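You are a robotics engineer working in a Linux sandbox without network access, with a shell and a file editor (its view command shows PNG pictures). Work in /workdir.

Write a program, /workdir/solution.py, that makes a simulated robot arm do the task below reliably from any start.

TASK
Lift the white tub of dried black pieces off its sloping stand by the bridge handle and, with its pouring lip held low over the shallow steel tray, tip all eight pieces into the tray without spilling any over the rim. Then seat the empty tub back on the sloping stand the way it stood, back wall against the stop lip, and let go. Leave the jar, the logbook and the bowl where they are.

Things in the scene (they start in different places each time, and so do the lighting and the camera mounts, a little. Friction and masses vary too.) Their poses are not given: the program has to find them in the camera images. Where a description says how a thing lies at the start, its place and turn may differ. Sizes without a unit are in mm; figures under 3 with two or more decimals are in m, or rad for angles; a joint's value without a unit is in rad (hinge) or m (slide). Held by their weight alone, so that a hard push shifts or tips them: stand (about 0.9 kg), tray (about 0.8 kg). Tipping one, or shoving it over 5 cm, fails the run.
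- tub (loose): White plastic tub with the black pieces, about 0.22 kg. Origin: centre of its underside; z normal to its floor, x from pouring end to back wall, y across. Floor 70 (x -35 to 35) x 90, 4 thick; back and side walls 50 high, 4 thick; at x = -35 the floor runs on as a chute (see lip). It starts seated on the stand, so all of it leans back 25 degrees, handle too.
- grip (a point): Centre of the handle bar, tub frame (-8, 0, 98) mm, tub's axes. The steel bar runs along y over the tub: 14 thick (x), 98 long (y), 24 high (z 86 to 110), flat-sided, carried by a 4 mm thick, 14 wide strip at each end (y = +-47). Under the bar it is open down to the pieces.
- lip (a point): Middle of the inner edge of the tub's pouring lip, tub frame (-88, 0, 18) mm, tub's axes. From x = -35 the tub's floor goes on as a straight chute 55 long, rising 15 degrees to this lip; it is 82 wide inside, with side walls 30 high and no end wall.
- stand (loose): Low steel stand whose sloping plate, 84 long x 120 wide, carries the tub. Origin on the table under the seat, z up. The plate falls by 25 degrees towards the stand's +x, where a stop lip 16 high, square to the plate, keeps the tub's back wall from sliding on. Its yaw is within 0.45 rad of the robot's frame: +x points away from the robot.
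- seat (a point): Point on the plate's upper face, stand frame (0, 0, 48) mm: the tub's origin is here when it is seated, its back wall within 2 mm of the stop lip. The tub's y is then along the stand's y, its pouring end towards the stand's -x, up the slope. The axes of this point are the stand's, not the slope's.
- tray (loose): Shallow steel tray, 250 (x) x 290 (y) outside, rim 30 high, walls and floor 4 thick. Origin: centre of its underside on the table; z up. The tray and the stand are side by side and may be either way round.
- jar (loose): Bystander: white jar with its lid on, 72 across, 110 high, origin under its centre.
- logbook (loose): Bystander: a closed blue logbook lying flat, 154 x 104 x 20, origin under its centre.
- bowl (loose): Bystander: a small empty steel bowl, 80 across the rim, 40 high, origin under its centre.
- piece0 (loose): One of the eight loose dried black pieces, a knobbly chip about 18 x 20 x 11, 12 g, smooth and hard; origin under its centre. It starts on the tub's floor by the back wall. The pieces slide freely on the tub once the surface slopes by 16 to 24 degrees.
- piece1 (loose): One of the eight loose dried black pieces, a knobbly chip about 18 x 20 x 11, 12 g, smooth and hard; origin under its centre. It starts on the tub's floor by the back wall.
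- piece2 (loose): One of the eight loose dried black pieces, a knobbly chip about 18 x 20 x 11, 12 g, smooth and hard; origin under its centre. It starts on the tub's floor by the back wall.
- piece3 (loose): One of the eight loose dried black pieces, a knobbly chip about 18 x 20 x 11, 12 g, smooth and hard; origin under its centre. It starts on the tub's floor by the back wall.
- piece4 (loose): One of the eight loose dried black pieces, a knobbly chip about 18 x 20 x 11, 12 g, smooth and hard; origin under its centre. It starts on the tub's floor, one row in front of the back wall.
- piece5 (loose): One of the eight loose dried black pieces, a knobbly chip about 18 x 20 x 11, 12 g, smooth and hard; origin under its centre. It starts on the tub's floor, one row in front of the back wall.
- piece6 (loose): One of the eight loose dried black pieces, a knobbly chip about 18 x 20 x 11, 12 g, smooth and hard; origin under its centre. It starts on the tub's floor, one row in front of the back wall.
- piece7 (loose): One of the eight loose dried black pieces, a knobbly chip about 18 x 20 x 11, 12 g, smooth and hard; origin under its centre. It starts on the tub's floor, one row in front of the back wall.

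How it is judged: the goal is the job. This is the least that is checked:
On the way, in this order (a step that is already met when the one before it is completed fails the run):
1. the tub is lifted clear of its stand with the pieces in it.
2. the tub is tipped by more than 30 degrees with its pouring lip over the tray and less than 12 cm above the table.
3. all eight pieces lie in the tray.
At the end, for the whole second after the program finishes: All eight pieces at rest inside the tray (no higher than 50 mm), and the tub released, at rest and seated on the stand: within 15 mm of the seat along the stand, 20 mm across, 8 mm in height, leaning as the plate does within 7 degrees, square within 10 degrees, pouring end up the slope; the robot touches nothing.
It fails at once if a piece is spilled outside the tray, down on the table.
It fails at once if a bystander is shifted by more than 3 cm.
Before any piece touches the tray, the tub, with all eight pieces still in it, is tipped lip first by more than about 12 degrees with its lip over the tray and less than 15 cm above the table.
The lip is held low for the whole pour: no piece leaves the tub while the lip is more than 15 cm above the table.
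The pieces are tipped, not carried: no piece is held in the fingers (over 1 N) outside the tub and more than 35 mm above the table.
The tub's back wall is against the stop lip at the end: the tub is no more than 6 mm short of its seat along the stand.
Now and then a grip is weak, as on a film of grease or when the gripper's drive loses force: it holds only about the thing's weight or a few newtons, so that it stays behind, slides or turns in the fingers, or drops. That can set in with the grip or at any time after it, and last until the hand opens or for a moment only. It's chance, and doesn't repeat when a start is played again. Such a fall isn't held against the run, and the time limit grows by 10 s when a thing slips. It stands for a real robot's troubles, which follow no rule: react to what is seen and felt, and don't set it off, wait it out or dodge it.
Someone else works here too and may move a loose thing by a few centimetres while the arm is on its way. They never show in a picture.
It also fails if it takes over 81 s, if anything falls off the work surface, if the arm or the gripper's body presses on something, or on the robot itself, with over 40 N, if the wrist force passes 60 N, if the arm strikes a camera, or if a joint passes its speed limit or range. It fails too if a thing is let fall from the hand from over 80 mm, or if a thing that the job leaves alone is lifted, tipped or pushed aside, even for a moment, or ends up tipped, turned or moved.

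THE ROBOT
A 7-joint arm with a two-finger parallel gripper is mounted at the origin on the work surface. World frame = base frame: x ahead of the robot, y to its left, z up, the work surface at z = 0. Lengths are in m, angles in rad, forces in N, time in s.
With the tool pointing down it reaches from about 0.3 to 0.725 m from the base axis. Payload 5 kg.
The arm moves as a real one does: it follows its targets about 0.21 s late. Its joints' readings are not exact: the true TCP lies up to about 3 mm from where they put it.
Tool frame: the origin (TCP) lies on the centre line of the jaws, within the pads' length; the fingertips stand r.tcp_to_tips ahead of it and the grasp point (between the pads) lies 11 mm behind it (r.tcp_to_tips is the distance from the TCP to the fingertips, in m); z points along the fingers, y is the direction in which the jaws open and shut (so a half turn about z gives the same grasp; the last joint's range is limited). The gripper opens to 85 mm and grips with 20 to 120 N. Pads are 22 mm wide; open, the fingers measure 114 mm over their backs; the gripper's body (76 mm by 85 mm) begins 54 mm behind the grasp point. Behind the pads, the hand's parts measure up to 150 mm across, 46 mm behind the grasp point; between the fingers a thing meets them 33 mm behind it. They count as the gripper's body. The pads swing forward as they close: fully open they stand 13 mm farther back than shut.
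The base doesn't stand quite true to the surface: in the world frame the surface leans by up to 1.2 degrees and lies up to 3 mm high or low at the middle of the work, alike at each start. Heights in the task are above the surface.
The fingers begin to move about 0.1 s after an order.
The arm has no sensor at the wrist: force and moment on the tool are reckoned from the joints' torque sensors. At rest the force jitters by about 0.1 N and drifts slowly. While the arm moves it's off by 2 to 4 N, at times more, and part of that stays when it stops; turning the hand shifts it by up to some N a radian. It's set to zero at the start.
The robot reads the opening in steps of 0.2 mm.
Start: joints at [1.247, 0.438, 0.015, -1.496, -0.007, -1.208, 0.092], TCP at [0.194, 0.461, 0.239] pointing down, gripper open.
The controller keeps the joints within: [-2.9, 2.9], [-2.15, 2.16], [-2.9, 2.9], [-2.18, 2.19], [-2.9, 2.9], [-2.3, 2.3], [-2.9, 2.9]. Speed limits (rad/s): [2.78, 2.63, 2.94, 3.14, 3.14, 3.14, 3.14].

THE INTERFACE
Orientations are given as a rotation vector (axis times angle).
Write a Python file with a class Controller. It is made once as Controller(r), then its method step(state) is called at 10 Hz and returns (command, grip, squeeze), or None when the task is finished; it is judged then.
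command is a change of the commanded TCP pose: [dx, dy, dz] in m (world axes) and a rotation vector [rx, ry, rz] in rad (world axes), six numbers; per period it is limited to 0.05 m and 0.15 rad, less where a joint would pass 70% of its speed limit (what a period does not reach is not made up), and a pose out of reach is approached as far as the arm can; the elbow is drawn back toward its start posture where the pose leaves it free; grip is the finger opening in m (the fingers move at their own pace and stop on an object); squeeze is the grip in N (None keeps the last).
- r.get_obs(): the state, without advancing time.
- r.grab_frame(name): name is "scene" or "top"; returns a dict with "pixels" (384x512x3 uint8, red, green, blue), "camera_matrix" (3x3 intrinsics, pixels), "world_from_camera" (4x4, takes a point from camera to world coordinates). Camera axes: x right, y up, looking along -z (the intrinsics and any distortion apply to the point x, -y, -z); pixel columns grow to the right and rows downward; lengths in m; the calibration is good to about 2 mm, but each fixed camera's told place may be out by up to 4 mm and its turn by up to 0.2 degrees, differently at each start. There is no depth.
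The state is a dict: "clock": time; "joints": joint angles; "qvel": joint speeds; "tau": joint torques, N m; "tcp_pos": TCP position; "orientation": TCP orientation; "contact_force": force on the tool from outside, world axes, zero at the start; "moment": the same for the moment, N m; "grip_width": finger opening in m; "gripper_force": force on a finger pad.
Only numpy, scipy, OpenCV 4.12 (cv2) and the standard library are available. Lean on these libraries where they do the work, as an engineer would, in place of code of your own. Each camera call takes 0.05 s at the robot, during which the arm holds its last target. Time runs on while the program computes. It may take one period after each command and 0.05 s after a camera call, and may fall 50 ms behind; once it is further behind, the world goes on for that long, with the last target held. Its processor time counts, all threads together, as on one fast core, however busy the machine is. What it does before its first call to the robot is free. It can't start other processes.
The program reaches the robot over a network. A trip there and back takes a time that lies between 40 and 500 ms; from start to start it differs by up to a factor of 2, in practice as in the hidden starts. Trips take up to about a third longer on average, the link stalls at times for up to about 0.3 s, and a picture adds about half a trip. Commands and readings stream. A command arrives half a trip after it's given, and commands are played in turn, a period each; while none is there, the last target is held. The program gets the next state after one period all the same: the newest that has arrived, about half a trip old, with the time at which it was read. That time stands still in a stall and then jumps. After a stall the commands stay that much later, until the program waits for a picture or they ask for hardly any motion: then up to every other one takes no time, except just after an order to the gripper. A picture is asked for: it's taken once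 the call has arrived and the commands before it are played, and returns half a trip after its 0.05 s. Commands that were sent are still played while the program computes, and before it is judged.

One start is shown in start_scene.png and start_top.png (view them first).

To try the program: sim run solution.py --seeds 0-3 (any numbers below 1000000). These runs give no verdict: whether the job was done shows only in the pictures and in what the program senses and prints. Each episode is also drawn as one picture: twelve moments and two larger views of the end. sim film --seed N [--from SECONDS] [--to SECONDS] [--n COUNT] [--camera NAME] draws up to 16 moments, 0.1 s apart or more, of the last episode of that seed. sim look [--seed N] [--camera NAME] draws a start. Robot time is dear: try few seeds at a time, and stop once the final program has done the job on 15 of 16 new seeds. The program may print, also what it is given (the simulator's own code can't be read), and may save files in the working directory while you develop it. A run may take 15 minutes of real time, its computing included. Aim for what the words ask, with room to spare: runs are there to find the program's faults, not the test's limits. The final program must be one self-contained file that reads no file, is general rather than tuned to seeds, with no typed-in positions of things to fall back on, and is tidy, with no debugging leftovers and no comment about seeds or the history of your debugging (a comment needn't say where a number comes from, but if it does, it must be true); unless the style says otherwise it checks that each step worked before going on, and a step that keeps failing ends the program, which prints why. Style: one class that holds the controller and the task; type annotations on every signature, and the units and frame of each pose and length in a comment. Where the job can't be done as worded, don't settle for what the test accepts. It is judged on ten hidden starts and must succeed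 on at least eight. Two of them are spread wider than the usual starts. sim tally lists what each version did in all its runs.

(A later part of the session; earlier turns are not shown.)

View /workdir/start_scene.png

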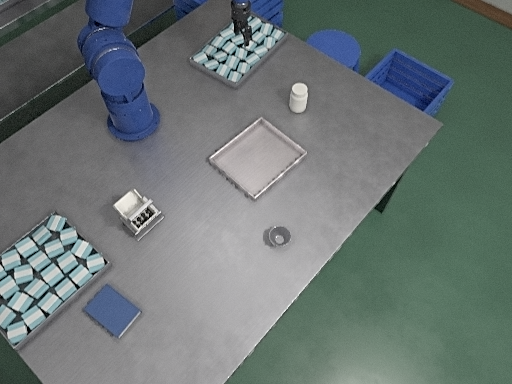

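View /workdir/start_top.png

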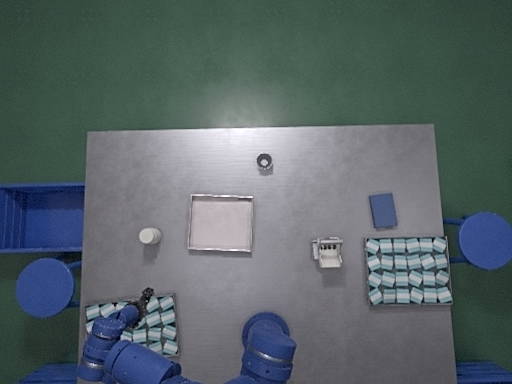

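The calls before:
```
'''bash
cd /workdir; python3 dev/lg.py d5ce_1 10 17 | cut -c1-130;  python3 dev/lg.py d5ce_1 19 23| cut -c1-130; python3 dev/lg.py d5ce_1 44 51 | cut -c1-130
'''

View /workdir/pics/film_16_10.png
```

```text
10.02 [ 606. -177.  133.] [-0.1 -0.6 -0.5] F [ 2.1  2.9 -1. ] g 31 w 40.1 f 0.00 _pick_up:148/_feel_for_bar:194
10.12 [ 606. -177.  133.] [-0.4 -0.9 -0.2] F [4.8 3.  0.4] g 31 w 37.1 f 0.89 _pick_up:153/_follow:458
10.22 [ 606. -177.  133.] [-0.4 -0.9  0.1] F [5.5 3.3 0.6] g 30 w 34.0 f 0.95 _pick_up:153/_follow:458
10.32 [ 606. -177.  133.] [-0.4 -0.9  0.7] F [5.3 3.4 0.7] g 28 w 31.0 f 0.91 _pick_up:153/_follow:458
10.42 [ 606. -177.  133.] [-0.5 -1.   1.4] F [5.7 3.4 0.8] g 26 w 30.7 f 0.96 _pick_up:153/_follow:458
10.52 [ 606. -177.  133.] [-0.6 -1.   2.2] F [5.8 3.9 0.8] g 24 w 29.7 f 0.89 _pick_up:153/_follow:458
10.62 [ 606. -177.  133.] [-0.6 -1.1  2.9] F [6.  4.  0.6] g 22 w 28.2 f 0.88 _pick_up:153/_follow:458
10.71 [ 606. -176.  133.] [-0.9 -1.6  3.7] F [ 5.2  2.8 -0.3] g 20 w 26.2 f 0.71 _pick_up:153/_follow:458
10.82 [ 607. -176.  133.] [-1.2 -2.1  4.3] F [5.8 2.9 0.5] g 18 w 24.1 f 0.83 _pick_up:153/_follow:458
10.92 [ 606. -176.  133.] [-1.2 -1.7  4.6] F [ 5.   4.7 -0.2] g 17 w 21.9 f 0.77 _pick_up:153/_follow:458
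11.02 [ 606. -177.  133.] [-1.  -1.1  4.7] F [ 5.   5.2 -0.4] g 17 w 20.0 f 0.75 _pick_up:153/_follow:458
11.11 [ 606. -177.  133.] [-0.9 -0.8  4.6] F [ 4.6  5.5 -1.5] g 17 w 18.3 f 0.73 _pick_up:156/_settle:486
11.22 [ 606. -177.  134.] [-0.4 -0.5  3. ] F [ 2.5  2.6 -2.3] g 17 w 17.3 f 0.41 _pick_up:156/_settle:486
11.31 [ 606. -177.  136.] [-0.5 -0.3  1.3] F [ 3.1  2.5 -2.6] g 0 w 17.0 f 0.41 _pick_up:159
11.42 [ 606. -177.  138.] [-0.6 -0.2 -0.1] F [ 3.7  3.3 -1.9] g 0 w 17.0 f 0.41 _pick_up:159
11.52 [ 606. -177.  138.] [-0.5 -0.2 -0.4] F [ 3.9  2.9 -1.9] g 0 w 17.0 f 0.42 _pick_up:159
11.62 [ 606. -178.  138.] [-0.5  0.  -0.5] F [ 3.1  3.7 -1.4] g 0 w 12.5 f 80.57 _pick_up:159
11.72 [ 606. -178.  138.] [-0.5  0.1 -0.5] F [ 3.4  3.2 -2.1] g 0 w 12.5 f 80.51 _pick_up:159
11.82 [ 606. -178.  138.] [-0.4  0.1 -0.5] F [ 3.1  2.7 -3.1] g 0 w 12.5 f 80.28 _pick_up:159
11.92 [ 606. -178.  138.] [-0.5  0.1  1. ] F [ 3.5  2.5 -2.7] g 0 w 13.9 f 4.86 _pick_up:162/_move:466/_follow:458
12.02 [ 606. -178.  138.] [-0.5  0.1  1. ] F [ 3.7  2.3 -2.5] g 0 w 13.9 f 4.14 _rescue:273
12.12 [ 605. -178.  138.] [-0.9 -0.5  2. ] F [ 4.3  2.7 -1.9] g 0 w 14.0 f 3.96 _rescue:275/_put_on_stand:230/_put_down:240/
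12.21 [ 605. -177.  138.] [-2.8 -2.   4.5] F [ 4.3  3.2 -2.3] g 0 w 14.0 f 3.24 _rescue:275/_put_on_stand:230/_put_down:240/
12.32 [ 605. -177.  139.] [-4.6 -3.   6.1] F [ 3.7  3.3 -1.5] g 0 w 14.0 f 3.86 _rescue:275/_put_on_stand:230/_put_down:240/
12.42 [ 605. -177.  140.] [-5.  -3.4  6.4] F [ 3.5  3.4 -1.2] g 0 w 14.0 f 4.17 _rescue:275/_put_on_stand:230/_put_down:240/
12.52 [ 603. -177.  140.] [-3.6 -2.9  5.6] F [ 3.3  4.3 -0.2] g 0 w 14.0 f 4.00 _rescue:275/_put_on_stand:230/_put_down:242/
12.62 [ 601. -178.  142.] [-1.5 -2.4  4.4] F [ 3.7  5.1 -1.1] g 0 w 14.0 f 4.06 _rescue:275/_put_on_stand:230/_put_down:242/
12.72 [ 600. -178.  143.] [ 0.  -1.9  2.8] F [ 2.8  4.1 -2. ] g 0 w 14.0 f 3.86 _rescue:275/_put_on_stand:230/_put_down:242/
12.81 [ 600. -179.  145.] [-0.1 -1.3  1.1] F [ 2.6  4.2 -4.2] g 0 w 12.2 f 82.80 _rescue:275/_put_on_stand:230/_put_down:244/
12.91 [ 600. -179.  146.] [-0. -1. -0.] F [ 3.   3.5 -4.5] g 0 w 12.2 f 82.62 _rescue:275/_put_on_stand:230/_put_down:244/
13.02 [ 600. -179.  146.] [ 0.  -0.9 -0.5] F [ 2.8  2.9 -4.1] g 0 w 12.2 f 82.61 _rescue:275/_put_on_stand:230/_put_down:244/
13.12 [ 600. -179.  146.] [-0.1 -0.8 -1. ] F [ 2.8  3.2 -4.3] g 0 w 12.2 f 82.62 _rescue:275/_put_on_stand:230/_put_down:244/
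13.21 [ 600. -179.  146.] [-0.1 -0.8 -1.3] F [ 2.3  3.  -3.9] g 0 w 12.2 f 82.62 _rescue:275/_put_on_stand:230/_put_down:244/
13.32 [ 600. -179.  146.] [-0.1 -0.7 -1.7] F [ 2.4  3.2 -3.9] g 0 w 12.2 f 82.62 _rescue:275/_put_on_stand:230/_put_down:244/
13.41 [ 600. -179.  146.] [-0.1 -0.7 -2. ] F [ 2.5  3.  -3.8] g 0 w 12.2 f 82.62 _rescue:275/_put_on_stand:230/_put_down:244/
13.51 [ 600. -179.  146.] [-0.1 -0.8 -2.3] F [ 2.5  3.2 -3.6] g 0 w 12.2 f 82.62 _rescue:275/_put_on_stand:230/_put_down:244/
13.62 [ 600. -179.  146.] [-0.1 -0.8 -2.6] F [ 2.5  3.1 -3.9] g 0 w 12.2 f 82.62 _rescue:275/_put_on_stand:230/_put_down:244/
13.71 [ 600. -179.  146.] [-0.1 -0.8 -2.9] F [ 2.6  3.2 -3.9] g 0 w 12.2 f 82.62 _rescue:275/_put_on_stand:230/_put_down:244/
13.82 [ 600. -179.  146.] [-0.1 -0.8 -3.2] F [ 2.8  3.2 -4.1] g 0 w 12.2 f 82.62 _rescue:275/_put_on_stand:230/_put_down:244/
13.91 [ 600. -179.  146.] [-0.1 -0.8 -3.5] F [ 2.6  3.2 -4.2] g 0 w 12.2 f 82.62 _rescue:275/_put_on_stand:230/_put_down:244/
14.02 [ 600. -179.  146.] [-0.7 -0.7 -3.6] F [ 3.2  3.2 -4.1] g 0 w 12.2 f 82.62 _rescue:275/_put_on_stand:230/_put_down:244/
14.12 [ 601. -179.  146.] [-1.3 -0.7 -3.6] F [ 2.6  3.6 -3.6] g 0 w 12.2 f 82.62 _rescue:275/_put_on_stand:230/_put_down:244/
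14.22 [ 601. -179.  145.] [-1.  -0.8 -3.2] F [ 3.6  4.2 -3.9] g 0 w 12.2 f 82.62 _rescue:275/_put_on_stand:230/_put_down:244/
14.31 [ 601. -179.  145.] [-0.9 -0.9 -3.1] F [ 3.4  3.8 -0.7] g 0 w 12.2 f 83.11 _rescue:275/_put_on_stand:230/_put_down:244/
14.42 [ 601. -180.  145.] [-0.9 -0.5 -3.4] F [3.6 5.8 0.8] g 0 w 12.2 f 83.45 _rescue:275/_put_on_stand:230/_put_down:244/
14.51 [ 601. -180.  145.] [-0.8 -0.  -3.6] F [3.9 6.3 2.3] g 0 w 12.2 f 83.72 _rescue:275/_put_on_stand:230/_put_down:244/
14.62 [ 601. -180.  144.] [-0.5  0.2 -3.6] F [5.1 6.8 6.1] g 17 w 12.2 f 84.26 _rescue:275/_put_on_stand:231/_follow:458
14.72 [ 601. -180.  144.] [ 0.   0.4 -4.1] F [5.7 7.4 8.8] g 17 w 12.2 f 84.60 _rescue:275/_put_on_stand:231/_follow:458
14.82 [ 601. -180.  144.] [ 0.9  0.8 -4.8] F [ 6.2  8.1 11.6] g 17 w 12.2 f 85.01 _rescue:275/_put_on_stand:231/_follow:458
14.92 [ 601. -180.  144.] [ 2.   1.4 -5.6] F [ 1.9  5.2 -1.9] g 18 w 17.0 f 0.51 _rescue:275/_put_on_stand:231/_follow:458
15.02 [ 601. -180.  144.] [ 3.3  1.9 -6.6] F [ 3.   4.3 -0.3] g 18 w 17.2 f 0.68 _rescue:275/_put_on_stand:231/_follow:458
15.11 [ 600. -180.  142.] [ 5.   2.5 -6.6] F [3.5 2.  1.8] g 18 w 17.3 f 0.83 _rescue:275/_put_on_stand:231/_follow:458
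15.22 [ 600. -180.  140.] [ 6.6  3.2 -5. ] F [ 4.1  4.9 -1.2] g 18 w 17.5 f 0.78 _rescue:275/_put_on_stand:231/_follow:458
15.32 [ 602. -182.  138.] [ 5.7  4.9 -4.6] F [ 3.8  4.6 -2.3] g 18 w 17.8 f 0.61 _rescue:275/_put_on_stand:231/_follow:458
15.41 [ 604. -183.  138.] [ 4.4  6.4 -4.4] F [ 3.4  4.1 -1.5] g 19 w 18.1 f 0.54 _rescue:275/_put_on_stand:231/_follow:458
15.52 [ 605. -182.  137.] [ 3.7  5.5 -3.7] F [ 2.6  2.9 -2.4] g 19 w 18.3 f 0.49 _rescue:275/_put_on_stand:231/_follow:458
15.61 [ 606. -180.  135.] [ 2.6  4.  -2.4] F [ 2.4  2.6 -2.9] g 85 w 18.5 f 0.44 _rescue:282/_let_go:292
15.72 [ 607. -179.  134.] [ 1.4  2.2 -1.4] F [ 2.2  3.4 -2.4] g 85 w 18.6 f 0.41 _rescue:282/_let_go:292
15.82 [ 608. -177.  134.] [ 0.6  1.  -0.8] F [ 2.   4.3 -3.2] g 85 w 18.6 f 0.41 _rescue:282/_let_go:292
15.92 [ 608. -177.  134.] [ 0.2  0.3 -0.6] F [ 0.6  3.9 -1.9] g 85 w 27.1 f 0.00 _rescue:282/_let_go:292
16.01 [ 608. -176.  134.] [0.7 0.3 2. ] F [ 0.4  3.  -1. ] g 85 w 40.6 f 0.00 _rescue:282/_let_go:295/_move:466/_follow:45
16.12 [ 608. -176.  134.] [2.3 1.  9.3] F [ 0.5  2.6 -0.8] g 85 w 56.8 f 0.00 _rescue:282/_let_go:295/_move:466/_follow:45
16.21 [ 608. -176.  134.] [ 4.9  2.1 19.9] F [ 0.4  2.5 -0.8] g 85 w 70.0 f 0.00 _rescue:282/_let_go:295/_move:466/_follow:45
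16.32 [ 608. -176.  134.] [ 7.7  3.2 31.7] F [ 0.7  3.1 -0.6] g 85 w 84.0 f 0.00 _rescue:282/_let_go:295/_move:466/_follow:45
16.42 [ 608. -176.  134.] [10.3  4.  42. ] F [ 1.   2.1 -0.4] g 85 w 85.0 f 0.00 _rescue:282/_let_go:295/_move:466/_follow:45
16.52 [ 609. -175.  137.] [11.5  4.1 46.4] F [ 1.5  4.1 -1.1] g 85 w 85.0 f 0.00 _rescue:282/_let_go:295/_move:466/_follow:45
16.61 [ 612. -172.  146.] [ 9.4  1.9 40.2] F [ 1.8  3.9 -1.9] g 85 w 85.0 f 0.00 _rescue:282/_let_go:295/_move:466/_follow:45
16.72 [ 616. -170.  161.] [ 3.9 -0.7 25.6] F [ 1.7  3.4 -0.9] g 85 w 85.0 f 0.00 _pick_up:147/_straddle:173/_move:466/_follow
16.82 [ 619. -170.  174.] [-1.9 -1.9 14.5] F [ 1.9  3.8 -1.2] g 85 w 85.0 f 0.00 _pick_up:147/_straddle:173/_move:466/_follow
16.91 [ 621. -171.  181.] [-6.1 -2.8  8.5] F [ 2.4  2.4 -1.7] g 85 w 85.0 f 0.00 _pick_up:147/_straddle:173/_move:466/_follow
[-0.39, 0.33, -0.54, -1.79, -0.63, -1.76, -2.22] [1.66, 1.12, 0.3, -0.58, 0.07, -0.76, 0.75]
19.00 [ 612. -173.  185.] [ -8.3  -5.4 -33.1] F [ 2.7  2.9 -0.7] g 70 w 70.0 f 0.00 _pick_up:147/_straddle:180/_move:466/_follow
19.10 [ 611. -173.  180.] [ -9.5  -5.9 -34.9] F [ 2.7  3.9 -0.4] g 70 w 70.0 f 0.00 _pick_up:147/_straddle:180/_move:466/_follow
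19.20 [ 609. -176.  173.] [ -8.4  -3.7 -32.3] F [ 3.1  3.2 -0.1] g 70 w 70.0 f 0.00 _pick_up:147/_straddle:180/_move:466/_follow
19.30 [ 606. -179.  163.] [ -6.2  -1.6 -26.1] F [ 2.   3.7 -1.8] g 70 w 70.0 f 0.00 _pick_up:147/_straddle:180/_move:466/_follow
19.40 [ 603. -180.  155.] [ -4.1  -0.5 -18.4] F [ 2.7  1.5 -1.3] g 70 w 70.0 f 0.00 _pick_up:147/_straddle:180/_move:466/_follow
19.49 [ 602. -180.  148.] [ -2.6  -0.5 -12.1] F [ 2.2  2.5 -0.1] g 70 w 70.0 f 0.00 _pick_up:147/_straddle:181/_settle:486
19.60 [ 601. -180.  143.] [-1.5 -0.8 -6.6] F [ 2.1  3.6 -0.5] g 70 w 70.0 f 0.00 _pick_up:147/_straddle:181/_settle:486
19.70 [ 600. -180.  140.] [-0.8 -0.9 -3.4] F [ 0.4  2.5 -0.8] g 70 w 70.0 f 0.00 _pick_up:147/_straddle:181/_settle:486
19.80 [ 600. -180.  138.] [-0.4 -0.7 -1.7] F [ 2.2  2.4 -1.7] g 67 w 70.0 f 0.00 _pick_up:148/_feel_for_bar:194
20.57 [ 599. -180.  137.] [-0.2 -0.4 -0.6] F [ 2.2  2.3 -2.1] g 64 w 70.0 f 0.00 _pick_up:148/_feel_for_bar:194
20.68 [ 599. -180.  137.] [-0.2 -0.3 -0.5] F [ 2.2  2.1 -1.9] g 61 w 70.0 f 0.00 _pick_up:148/_feel_for_bar:194
20.77 [ 599. -180.  137.] [-0.2 -0.4 -0.5] F [ 2.   2.  -1.8] g 58 w 67.0 f 0.00 _pick_up:148/_feel_for_bar:194
20.88 [ 599. -180.  137.] [-0.1 -0.3 -0.5] F [ 2.1  1.9 -2.3] g 55 w 64.0 f 0.00 _pick_up:148/_feel_for_bar:194
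20.97 [ 599. -180.  137.] [-0.1 -0.2 -0.5] F [ 2.2  2.1 -1.9] g 52 w 61.0 f 0.00 _pick_up:148/_feel_for_bar:194
21.07 [ 599. -180.  137.] [-0.  -0.2 -0.5] F [ 2.3  1.7 -1.8] g 49 w 58.1 f 0.00 _pick_up:148/_feel_for_bar:194
21.18 [ 599. -180.  137.] [-0.  -0.1 -0.5] F [ 2.8  1.7 -2.1] g 46 w 54.9 f 0.00 _pick_up:148/_feel_for_bar:194
21.27 [ 599. -180.  137.] [ 0.1 -0.  -0.5] F [ 4.6  3.1 -1.1] g 45 w 52.1 f 0.87 _pick_up:153/_follow:458
21.38 [ 599. -180.  137.] [ 0.5  0.1 -0.2] F [ 4.5  3.  -0.5] g 43 w 49.0 f 0.92 _pick_up:153/_follow:458
21.47 [ 599. -180.  137.] [1.2 0.4 0. ] F [ 4.1  3.6 -0.3] g 40 w 46.0 f 0.90 _pick_up:153/_follow:458
21.57 [ 599. -180.  137.] [2.1 0.9 0.4] F [4.7 4.1 0.1] g 36 w 45.4 f 0.91 _pick_up:153/_follow:458
21.68 [ 599. -180.  137.] [3.  1.3 0.7] F [4.3 3.6 0. ] g 31 w 43.2 f 0.89 _pick_up:153/_follow:458
21.77 [ 599. -180.  137.] [3.9 1.7 1. ] F [ 4.8  3.7 -0.1] g 27 w 40.1 f 0.83 _pick_up:153/_follow:458
21.88 [ 599. -180.  137.] [4.3 2.1 1.4] F [4.2 4.6 0.3] g 23 w 36.0 f 0.79 _pick_up:153/_follow:458
21.98 [ 599. -180.  137.] [4.8 2.2 1.6] F [ 2.8  3.  -2.1] g 20 w 31.5 f 0.57 _pick_up:153/_follow:458
22.07 [ 601. -180.  137.] [4.1 1.9 1.3] F [ 4.1  3.9 -2.4] g 18 w 27.1 f 0.49 _pick_up:153/_follow:458
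22.18 [ 602. -180.  138.] [2.9 1.8 1. ] F [ 2.7  4.  -2.6] g 17 w 23.1 f 0.48 _pick_up:153/_follow:458
22.27 [ 603. -179.  138.] [2.1 1.6 0.8] F [ 4.   3.5 -0.9] g 17 w 19.8 f 0.67 _pick_up:156/_settle:486
22.37 [ 603. -179.  138.] [1.9 1.4 0.7] F [4.5 4.3 0.3] g 17 w 17.8 f 0.91 _pick_up:156/_settle:486
22.48 [ 603. -179.  138.] [1.6 1.2 0.7] F [ 3.5  3.5 -1.3] g 17 w 17.0 f 0.62 _pick_up:156/_settle:486
22.57 [ 604. -179.  138.] [1.  1.1 0.8] F [ 2.4  4.5 -1.5] g 0 w 17.0 f 0.50 _pick_up:159
22.68 [ 604. -179.  138.] [0.8 0.7 0.9] F [ 2.4  4.3 -1.6] g 0 w 17.0 f 0.48 _pick_up:159
22.77 [ 604. -178.  138.] [ 0.4 -0.1  1.1] F [ 4.2  3.4 -1.3] g 0 w 17.0 f 0.47 _pick_up:159
22.88 [ 605. -178.  138.] [ 0.1 -0.4  1.1] F [4.  4.2 0.7] g 0 w 12.5 f 80.96 _pick_up:159
22.97 [ 605. -178.  138.] [ 0.1 -0.4  1.1] F [4.1 4.4 0. ] g 0 w 12.5 f 80.77 _pick_up:159
[-0.39, 0.33, -0.54, -1.79, -0.63, -1.76, -2.22] [1.66, 1.12, 0.3, -0.58, 0.07, -0.76, 0.75]
44.05 [ 605. -178.  138.] [-0.  -0.3 -1.9] F [ 2.3  2.6 -2.4] g 0 w 12.5 f 81.16 _seat:223/_put_on_stand:230/_put_down:244/_c
44.15 [ 605. -178.  138.] [-0.2 -0.3 -1.9] F [ 2.5  2.6 -2. ] g 0 w 12.5 f 81.15 _seat:223/_put_on_stand:230/_put_down:244/_c
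44.25 [ 605. -178.  138.] [-0.3 -0.3 -2. ] F [ 2.3  3.  -2.3] g 0 w 12.5 f 81.21 _seat:223/_put_on_stand:230/_put_down:244/_c
44.35 [ 605. -178.  138.] [-0.4 -0.3 -2.2] F [2.9 4.1 0.5] g 0 w 12.5 f 81.68 _seat:223/_put_on_stand:230/_put_down:244/_c
44.44 [ 605. -178.  137.] [-0.2 -0.2 -2.2] F [5.1 5.9 6.8] g 17 w 12.5 f 82.67 _seat:223/_put_on_stand:231/_follow:458
44.55 [ 605. -178.  137.] [ 0.5  0.1 -2.4] F [6.  5.5 8.8] g 17 w 12.5 f 83.04 _seat:223/_put_on_stand:231/_follow:458
44.65 [ 605. -178.  137.] [ 1.5  0.7 -2.8] F [6.  6.9 9.6] g 17 w 12.5 f 83.24 _seat:223/_put_on_stand:231/_follow:458
44.74 [ 605. -178.  137.] [ 2.9  1.3 -3.3] F [ 2.9  3.3 -1.1] g 18 w 14.0 f 8.52 _seat:223/_put_on_stand:231/_follow:458
44.84 [ 605. -177.  136.] [ 4.6  1.7 -3. ] F [ 3.9  2.8 -0.5] g 18 w 17.2 f 0.43 _seat:223/_put_on_stand:231/_follow:458
44.94 [ 605. -177.  135.] [ 6.5  2.3 -2.4] F [4.4 3.  1.1] g 18 w 17.3 f 0.42 _seat:223/_put_on_stand:231/_follow:458
45.05 [ 605. -177.  133.] [ 7.9  2.7 -1.4] F [ 3.   3.8 -1.2] g 19 w 17.7 f 0.35 _seat:223/_put_on_stand:231/_follow:458
45.15 [ 608. -177.  133.] [ 6.   2.9 -1.7] F [ 2.7  2.  -0.8] g 19 w 18.0 f 0.30 _seat:223/_put_on_stand:231/_follow:458
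45.24 [ 609. -177.  134.] [ 5.8  3.7 -2.8] F [ 1.8  3.8 -0.4] g 19 w 18.1 f 0.24 _seat:223/_put_on_stand:231/_follow:458
45.35 [ 610. -177.  133.] [ 4.5  3.4 -2.7] F [ 4.1  3.1 -0.9] g 19 w 18.5 f 0.26 _seat:223/_put_on_stand:231/_follow:458
45.45 [ 612. -175.  132.] [ 2.8  1.4 -1.7] F [ 3.4  2.9 -1.6] g 19 w 18.8 f 0.28 _seat:224/_slide_home:253/_settle:486
45.55 [ 613. -174.  132.] [ 1.5  0.3 -1. ] F [ 2.8  3.3 -1.7] g 19 w 19.0 f 0.25 _seat:224/_slide_home:254/_creep:474
45.65 [ 614. -174.  131.] [ 1.3  0.3 -1. ] F [ 1.4  2.5 -1.8] g 19 w 19.0 f 0.00 _seat:224/_slide_home:254/_creep:474
45.75 [ 614. -174.  131.] [ 1.4  0.5 -1.1] F [ 1.9  1.6 -1.2] g 19 w 19.0 f 0.00 _seat:224/_slide_home:254/_creep:474
45.84 [ 614. -173.  131.] [ 1.8  0.7 -1.4] F [ 2.   1.7 -1. ] g 19 w 19.0 f 0.00 _seat:224/_slide_home:254/_creep:474
45.95 [ 615. -173.  131.] [ 2.2  0.8 -1.8] F [ 1.3  2.4 -0.7] g 19 w 19.0 f 0.00 _seat:224/_slide_home:254/_creep:474
46.05 [ 615. -173.  131.] [ 2.4  1.1 -2.2] F [ 0.6  2.6 -1.3] g 19 w 19.0 f 0.00 _seat:224/_slide_home:254/_creep:474
46.15 [ 615. -173.  131.] [ 2.5  1.1 -2.2] F [0.3 2.6 0.6] g 19 w 19.0 f 0.81 _seat:224/_slide_home:254/_creep:474
46.25 [ 616. -173.  131.] [ 2.7  1.2 -2.1] F [0. 2. 1.] g 19 w 19.0 f 0.80 _seat:224/_slide_home:254/_creep:474
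46.35 [ 617. -173.  130.] [ 2.7  1.1 -2. ] F [1.1 1.6 2. ] g 19 w 19.0 f 0.75 _seat:224/_slide_home:254/_creep:474
46.45 [ 617. -172.  130.] [ 2.6  1.  -1.9] F [0.9 2.7 1.7] g 19 w 19.0 f 0.71 _seat:224/_slide_home:254/_creep:474
46.55 [ 618. -172.  130.] [ 2.6  0.9 -1.9] F [1.8 1.7 0.5] g 19 w 19.0 f 0.68 _seat:224/_slide_home:254/_creep:474
46.65 [ 618. -172.  129.] [ 2.6  0.9 -1.9] F [1.1 1.6 0.6] g 19 w 19.0 f 0.65 _seat:224/_slide_home:254/_creep:474
46.74 [ 619. -171.  129.] [ 2.6  0.9 -1.9] F [1.9 2.5 0.8] g 19 w 19.0 f 0.62 _seat:224/_slide_home:254/_creep:474
46.85 [ 620. -171.  129.] [ 2.5  0.9 -1.9] F [2.1 2.7 0.9] g 19 w 19.0 f 0.59 _seat:224/_slide_home:254/_creep:474
46.95 [ 620. -171.  128.] [ 2.6  0.9 -1.9] F [1.8 2.9 0.2] g 19 w 19.0 f 0.56 _seat:224/_slide_home:254/_creep:474
47.05 [ 621. -171.  128.] [ 2.6  0.9 -1.9] F [1.7 2.6 0.3] g 19 w 19.0 f 0.54 _seat:224/_slide_home:254/_creep:474
47.14 [ 621. -170.  128.] [ 2.6  0.9 -1.9] F [1.5 3.1 0.5] g 19 w 19.0 f 0.52 _seat:224/_slide_home:254/_creep:474
47.24 [ 622. -170.  128.] [ 2.6  0.9 -1.9] F [ 1.1  2.8 -0.5] g 19 w 19.0 f 0.49 _seat:224/_slide_home:254/_creep:474
47.35 [ 622. -170.  127.] [ 2.5  0.9 -1.9] F [ 0.9  2.1 -0.4] g 19 w 19.0 f 0.47 _seat:224/_slide_home:254/_creep:474
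47.45 [ 623. -170.  127.] [ 2.6  0.9 -2. ] F [0.1 2.3 1.6] g 19 w 19.0 f 1.02 _seat:224/_slide_home:254/_creep:474
47.54 [ 623. -169.  127.] [ 2.7  1.1 -2.1] F [0.7 2.1 4.1] g 19 w 19.0 f 1.93 _seat:224/_slide_home:254/_creep:474
47.64 [ 624. -169.  127.] [ 2.7  1.1 -2.3] F [1.  2.1 5.6] g 19 w 19.0 f 3.18 _seat:224/_slide_home:254/_creep:474
47.75 [ 625. -169.  127.] [ 2.8  1.2 -2.5] F [1.2 3.2 8.6] g 19 w 19.0 f 4.61 _seat:224/_slide_home:254/_creep:474
47.85 [ 625. -169.  127.] [ 1.7  0.8 -2.1] F [ 0.2  3.8 10.8] g 19 w 19.0 f 6.08 _seat:224/_slide_home:261/_follow:458
47.95 [ 625. -169.  126.] [-0.2 -0.  -1. ] F [ 0.7  4.4 12.1] g 20 w 19.0 f 7.57 _seat:224/_slide_home:261/_follow:458
48.04 [ 626. -169.  126.] [-2.8 -1.1  0.4] F [ 0.1  4.9 15.2] g 21 w 19.0 f 8.96 _seat:224/_slide_home:261/_follow:458
48.14 [ 626. -168.  126.] [-5.7 -2.4  2. ] F [ 0.5  3.8 12.7] g 23 w 19.3 f 7.73 _seat:224/_slide_home:261/_follow:458
48.24 [ 627. -168.  126.] [-8.1 -3.6  3.7] F [4.  3.2 3.5] g 24 w 20.0 f 1.42 _seat:224/_slide_home:261/_follow:458
48.34 [ 627. -168.  126.] [-9.4 -4.3  4.8] F [3.7 3.  1.2] g 25 w 21.0 f 0.00 _seat:224/_slide_home:261/_follow:458
48.45 [ 624. -167.  123.] [-6.9 -6.   8. ] F [ 2.2  2.5 -0.3] g 25 w 22.4 f 0.82 _seat:224/_slide_home:261/_follow:458
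48.55 [ 622. -164.  122.] [-5.3 -9.   9. ] F [ 2.1  3.2 -2.1] g 26 w 23.8 f 0.03 _seat:224/_slide_home:262/_follow:458
48.65 [ 621. -166.  126.] [-3.8 -7.   4.8] F [ 0.8  4.3 -1.3] g 30 w 24.6 f 0.42 _seat:224/_slide_home:262/_follow:458
48.75 [ 619. -170.  130.] [-2.4 -3.   0.4] F [ 1.9  2.6 -1.3] g 35 w 24.9 f 0.21 _seat:224/_slide_home:262/_follow:458
48.84 [ 618. -172.  132.] [-1.3 -0.9 -1.2] F [2.7 2.5 0.3] g 40 w 25.9 f 0.00 _seat:224/_slide_home:262/_follow:458
48.95 [ 617. -172.  132.] [-0.7 -0.6 -0.9] F [2.6 2.3 0.6] g 45 w 28.5 f 0.00 _seat:224/_slide_home:262/_follow:458
49.05 [ 617. -172.  131.] [-0.4 -0.8 -0.4] F [3.  2.2 0.3] g 49 w 32.2 f 0.00 _seat:224/_slide_home:262/_follow:458
49.14 [ 617. -172.  131.] [-0.3 -0.6 -0.2] F [3.1 2.  0.5] g 50 w 36.1 f 0.00 _seat:224/_slide_home:262/_follow:458
49.24 [ 617. -172.  131.] [-0.2 -0.4 -0.2] F [3.1 2.8 0.3] g 85 w 41.7 f 0.00 _withdraw:299/_let_go:292
49.35 [ 617. -172.  131.] [-0.1 -0.4 -0.2] F [ 3.   2.6 -0.1] g 85 w 47.7 f 0.00 _withdraw:299/_let_go:292
49.45 [ 617. -172.  131.] [-0.1 -0.4 -0.2] F [ 3.   2.4 -0.3] g 85 w 49.8 f 0.00 _withdraw:299/_let_go:292
49.55 [ 617. -172.  131.] [-0.1 -0.4 -0.1] F [ 3.2  2.2 -0.2] g 85 w 52.5 f 0.00 _withdraw:299/_let_go:292
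49.64 [ 617. -172.  131.] [ 0.5 -0.1  2.5] F [ 3.1  2.2 -0. ] g 85 w 65.5 f 0.00 _withdraw:299/_let_go:295/_move:466/_follow:
49.74 [ 617. -172.  131.] [2.2 0.7 9.9] F [3.1 1.8 0.1] g 85 w 79.0 f 0.00 _withdraw:299/_let_go:295/_move:466/_follow:
49.85 [ 617. -172.  131.] [ 4.6  1.8 20.6] F [3.1 1.7 0.2] g 85 w 85.0 f 0.00 _withdraw:299/_let_go:295/_move:466/_follow:
49.95 [ 617. -172.  131.] [ 7.   2.9 32. ] F [ 2.4  2.1 -0.4] g 85 w 85.0 f 0.00 _withdraw:299/_let_go:295/_move:466/_follow:
50.05 [ 617. -172.  133.] [ 8.8  3.5 41. ] F [ 1.6  2.5 -0.5] g 85 w 85.0 f 0.00 _withdraw:299/_let_go:295/_move:466/_follow:
50.15 [ 619. -171.  138.] [ 9.2  3.9 44. ] F [ 2.4  4.1 -0.7] g 85 w 85.0 f 0.00 _withdraw:299/_let_go:295/_move:466/_follow:
50.25 [ 621. -172.  146.] [ 7.7  4.4 38.5] F [ 2.4  5.1 -0.9] g 85 w 85.0 f 0.00 _withdraw:299/_let_go:295/_move:466/_follow:
50.35 [ 623. -172.  156.] [ 3.7  6.8 28.1] F [3.1 4.3 0.2] g 85 w 85.0 f 0.00 _withdraw:300/_move:466/_follow:458
50.45 [ 625. -172.  167.] [-2.1 13.3 17.7] F [ 1.4  3.1 -0.8] g 85 w 85.0 f 0.00 _withdraw:300/_move:466/_follow:458
50.55 [ 625. -170.  176.] [-9.9 22.  10.3] F [3.4 3.  0.7] g 85 w 85.0 f 0.00 _withdraw:300/_move:466/_follow:458
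50.65 [ 627. -168.  181.] [-21.8  34.1   6.4] F [ 2.6  2.4 -0.3] g 85 w 85.0 f 0.00 _withdraw:300/_move:466/_follow:458
50.74 [ 628. -166.  184.] [-35.1  50.3   5.1] F [3.5 1.1 0.6] g 85 w 85.0 f 0.00 _withdraw:300/_move:466/_follow:458
50.85 [ 625. -160.  184.] [-47.4  66.6   6.7] F [ 3.1  2.  -0.6] g 85 w 85.0 f 0.00 _withdraw:300/_move:466/_follow:458
50.95 [ 619. -153.  184.] [-58.9  84.5   9.3] F [ 2.7  2.3 -0.1] g 85 w 85.0 f 0.00 _withdraw:300/_move:466/_follow:458
[-0.39, 0.33, -0.54, -1.79, -0.63, -1.76, -2.22] [1.66, 1.12, 0.3, -0.58, 0.07, -0.76, 0.75]
```

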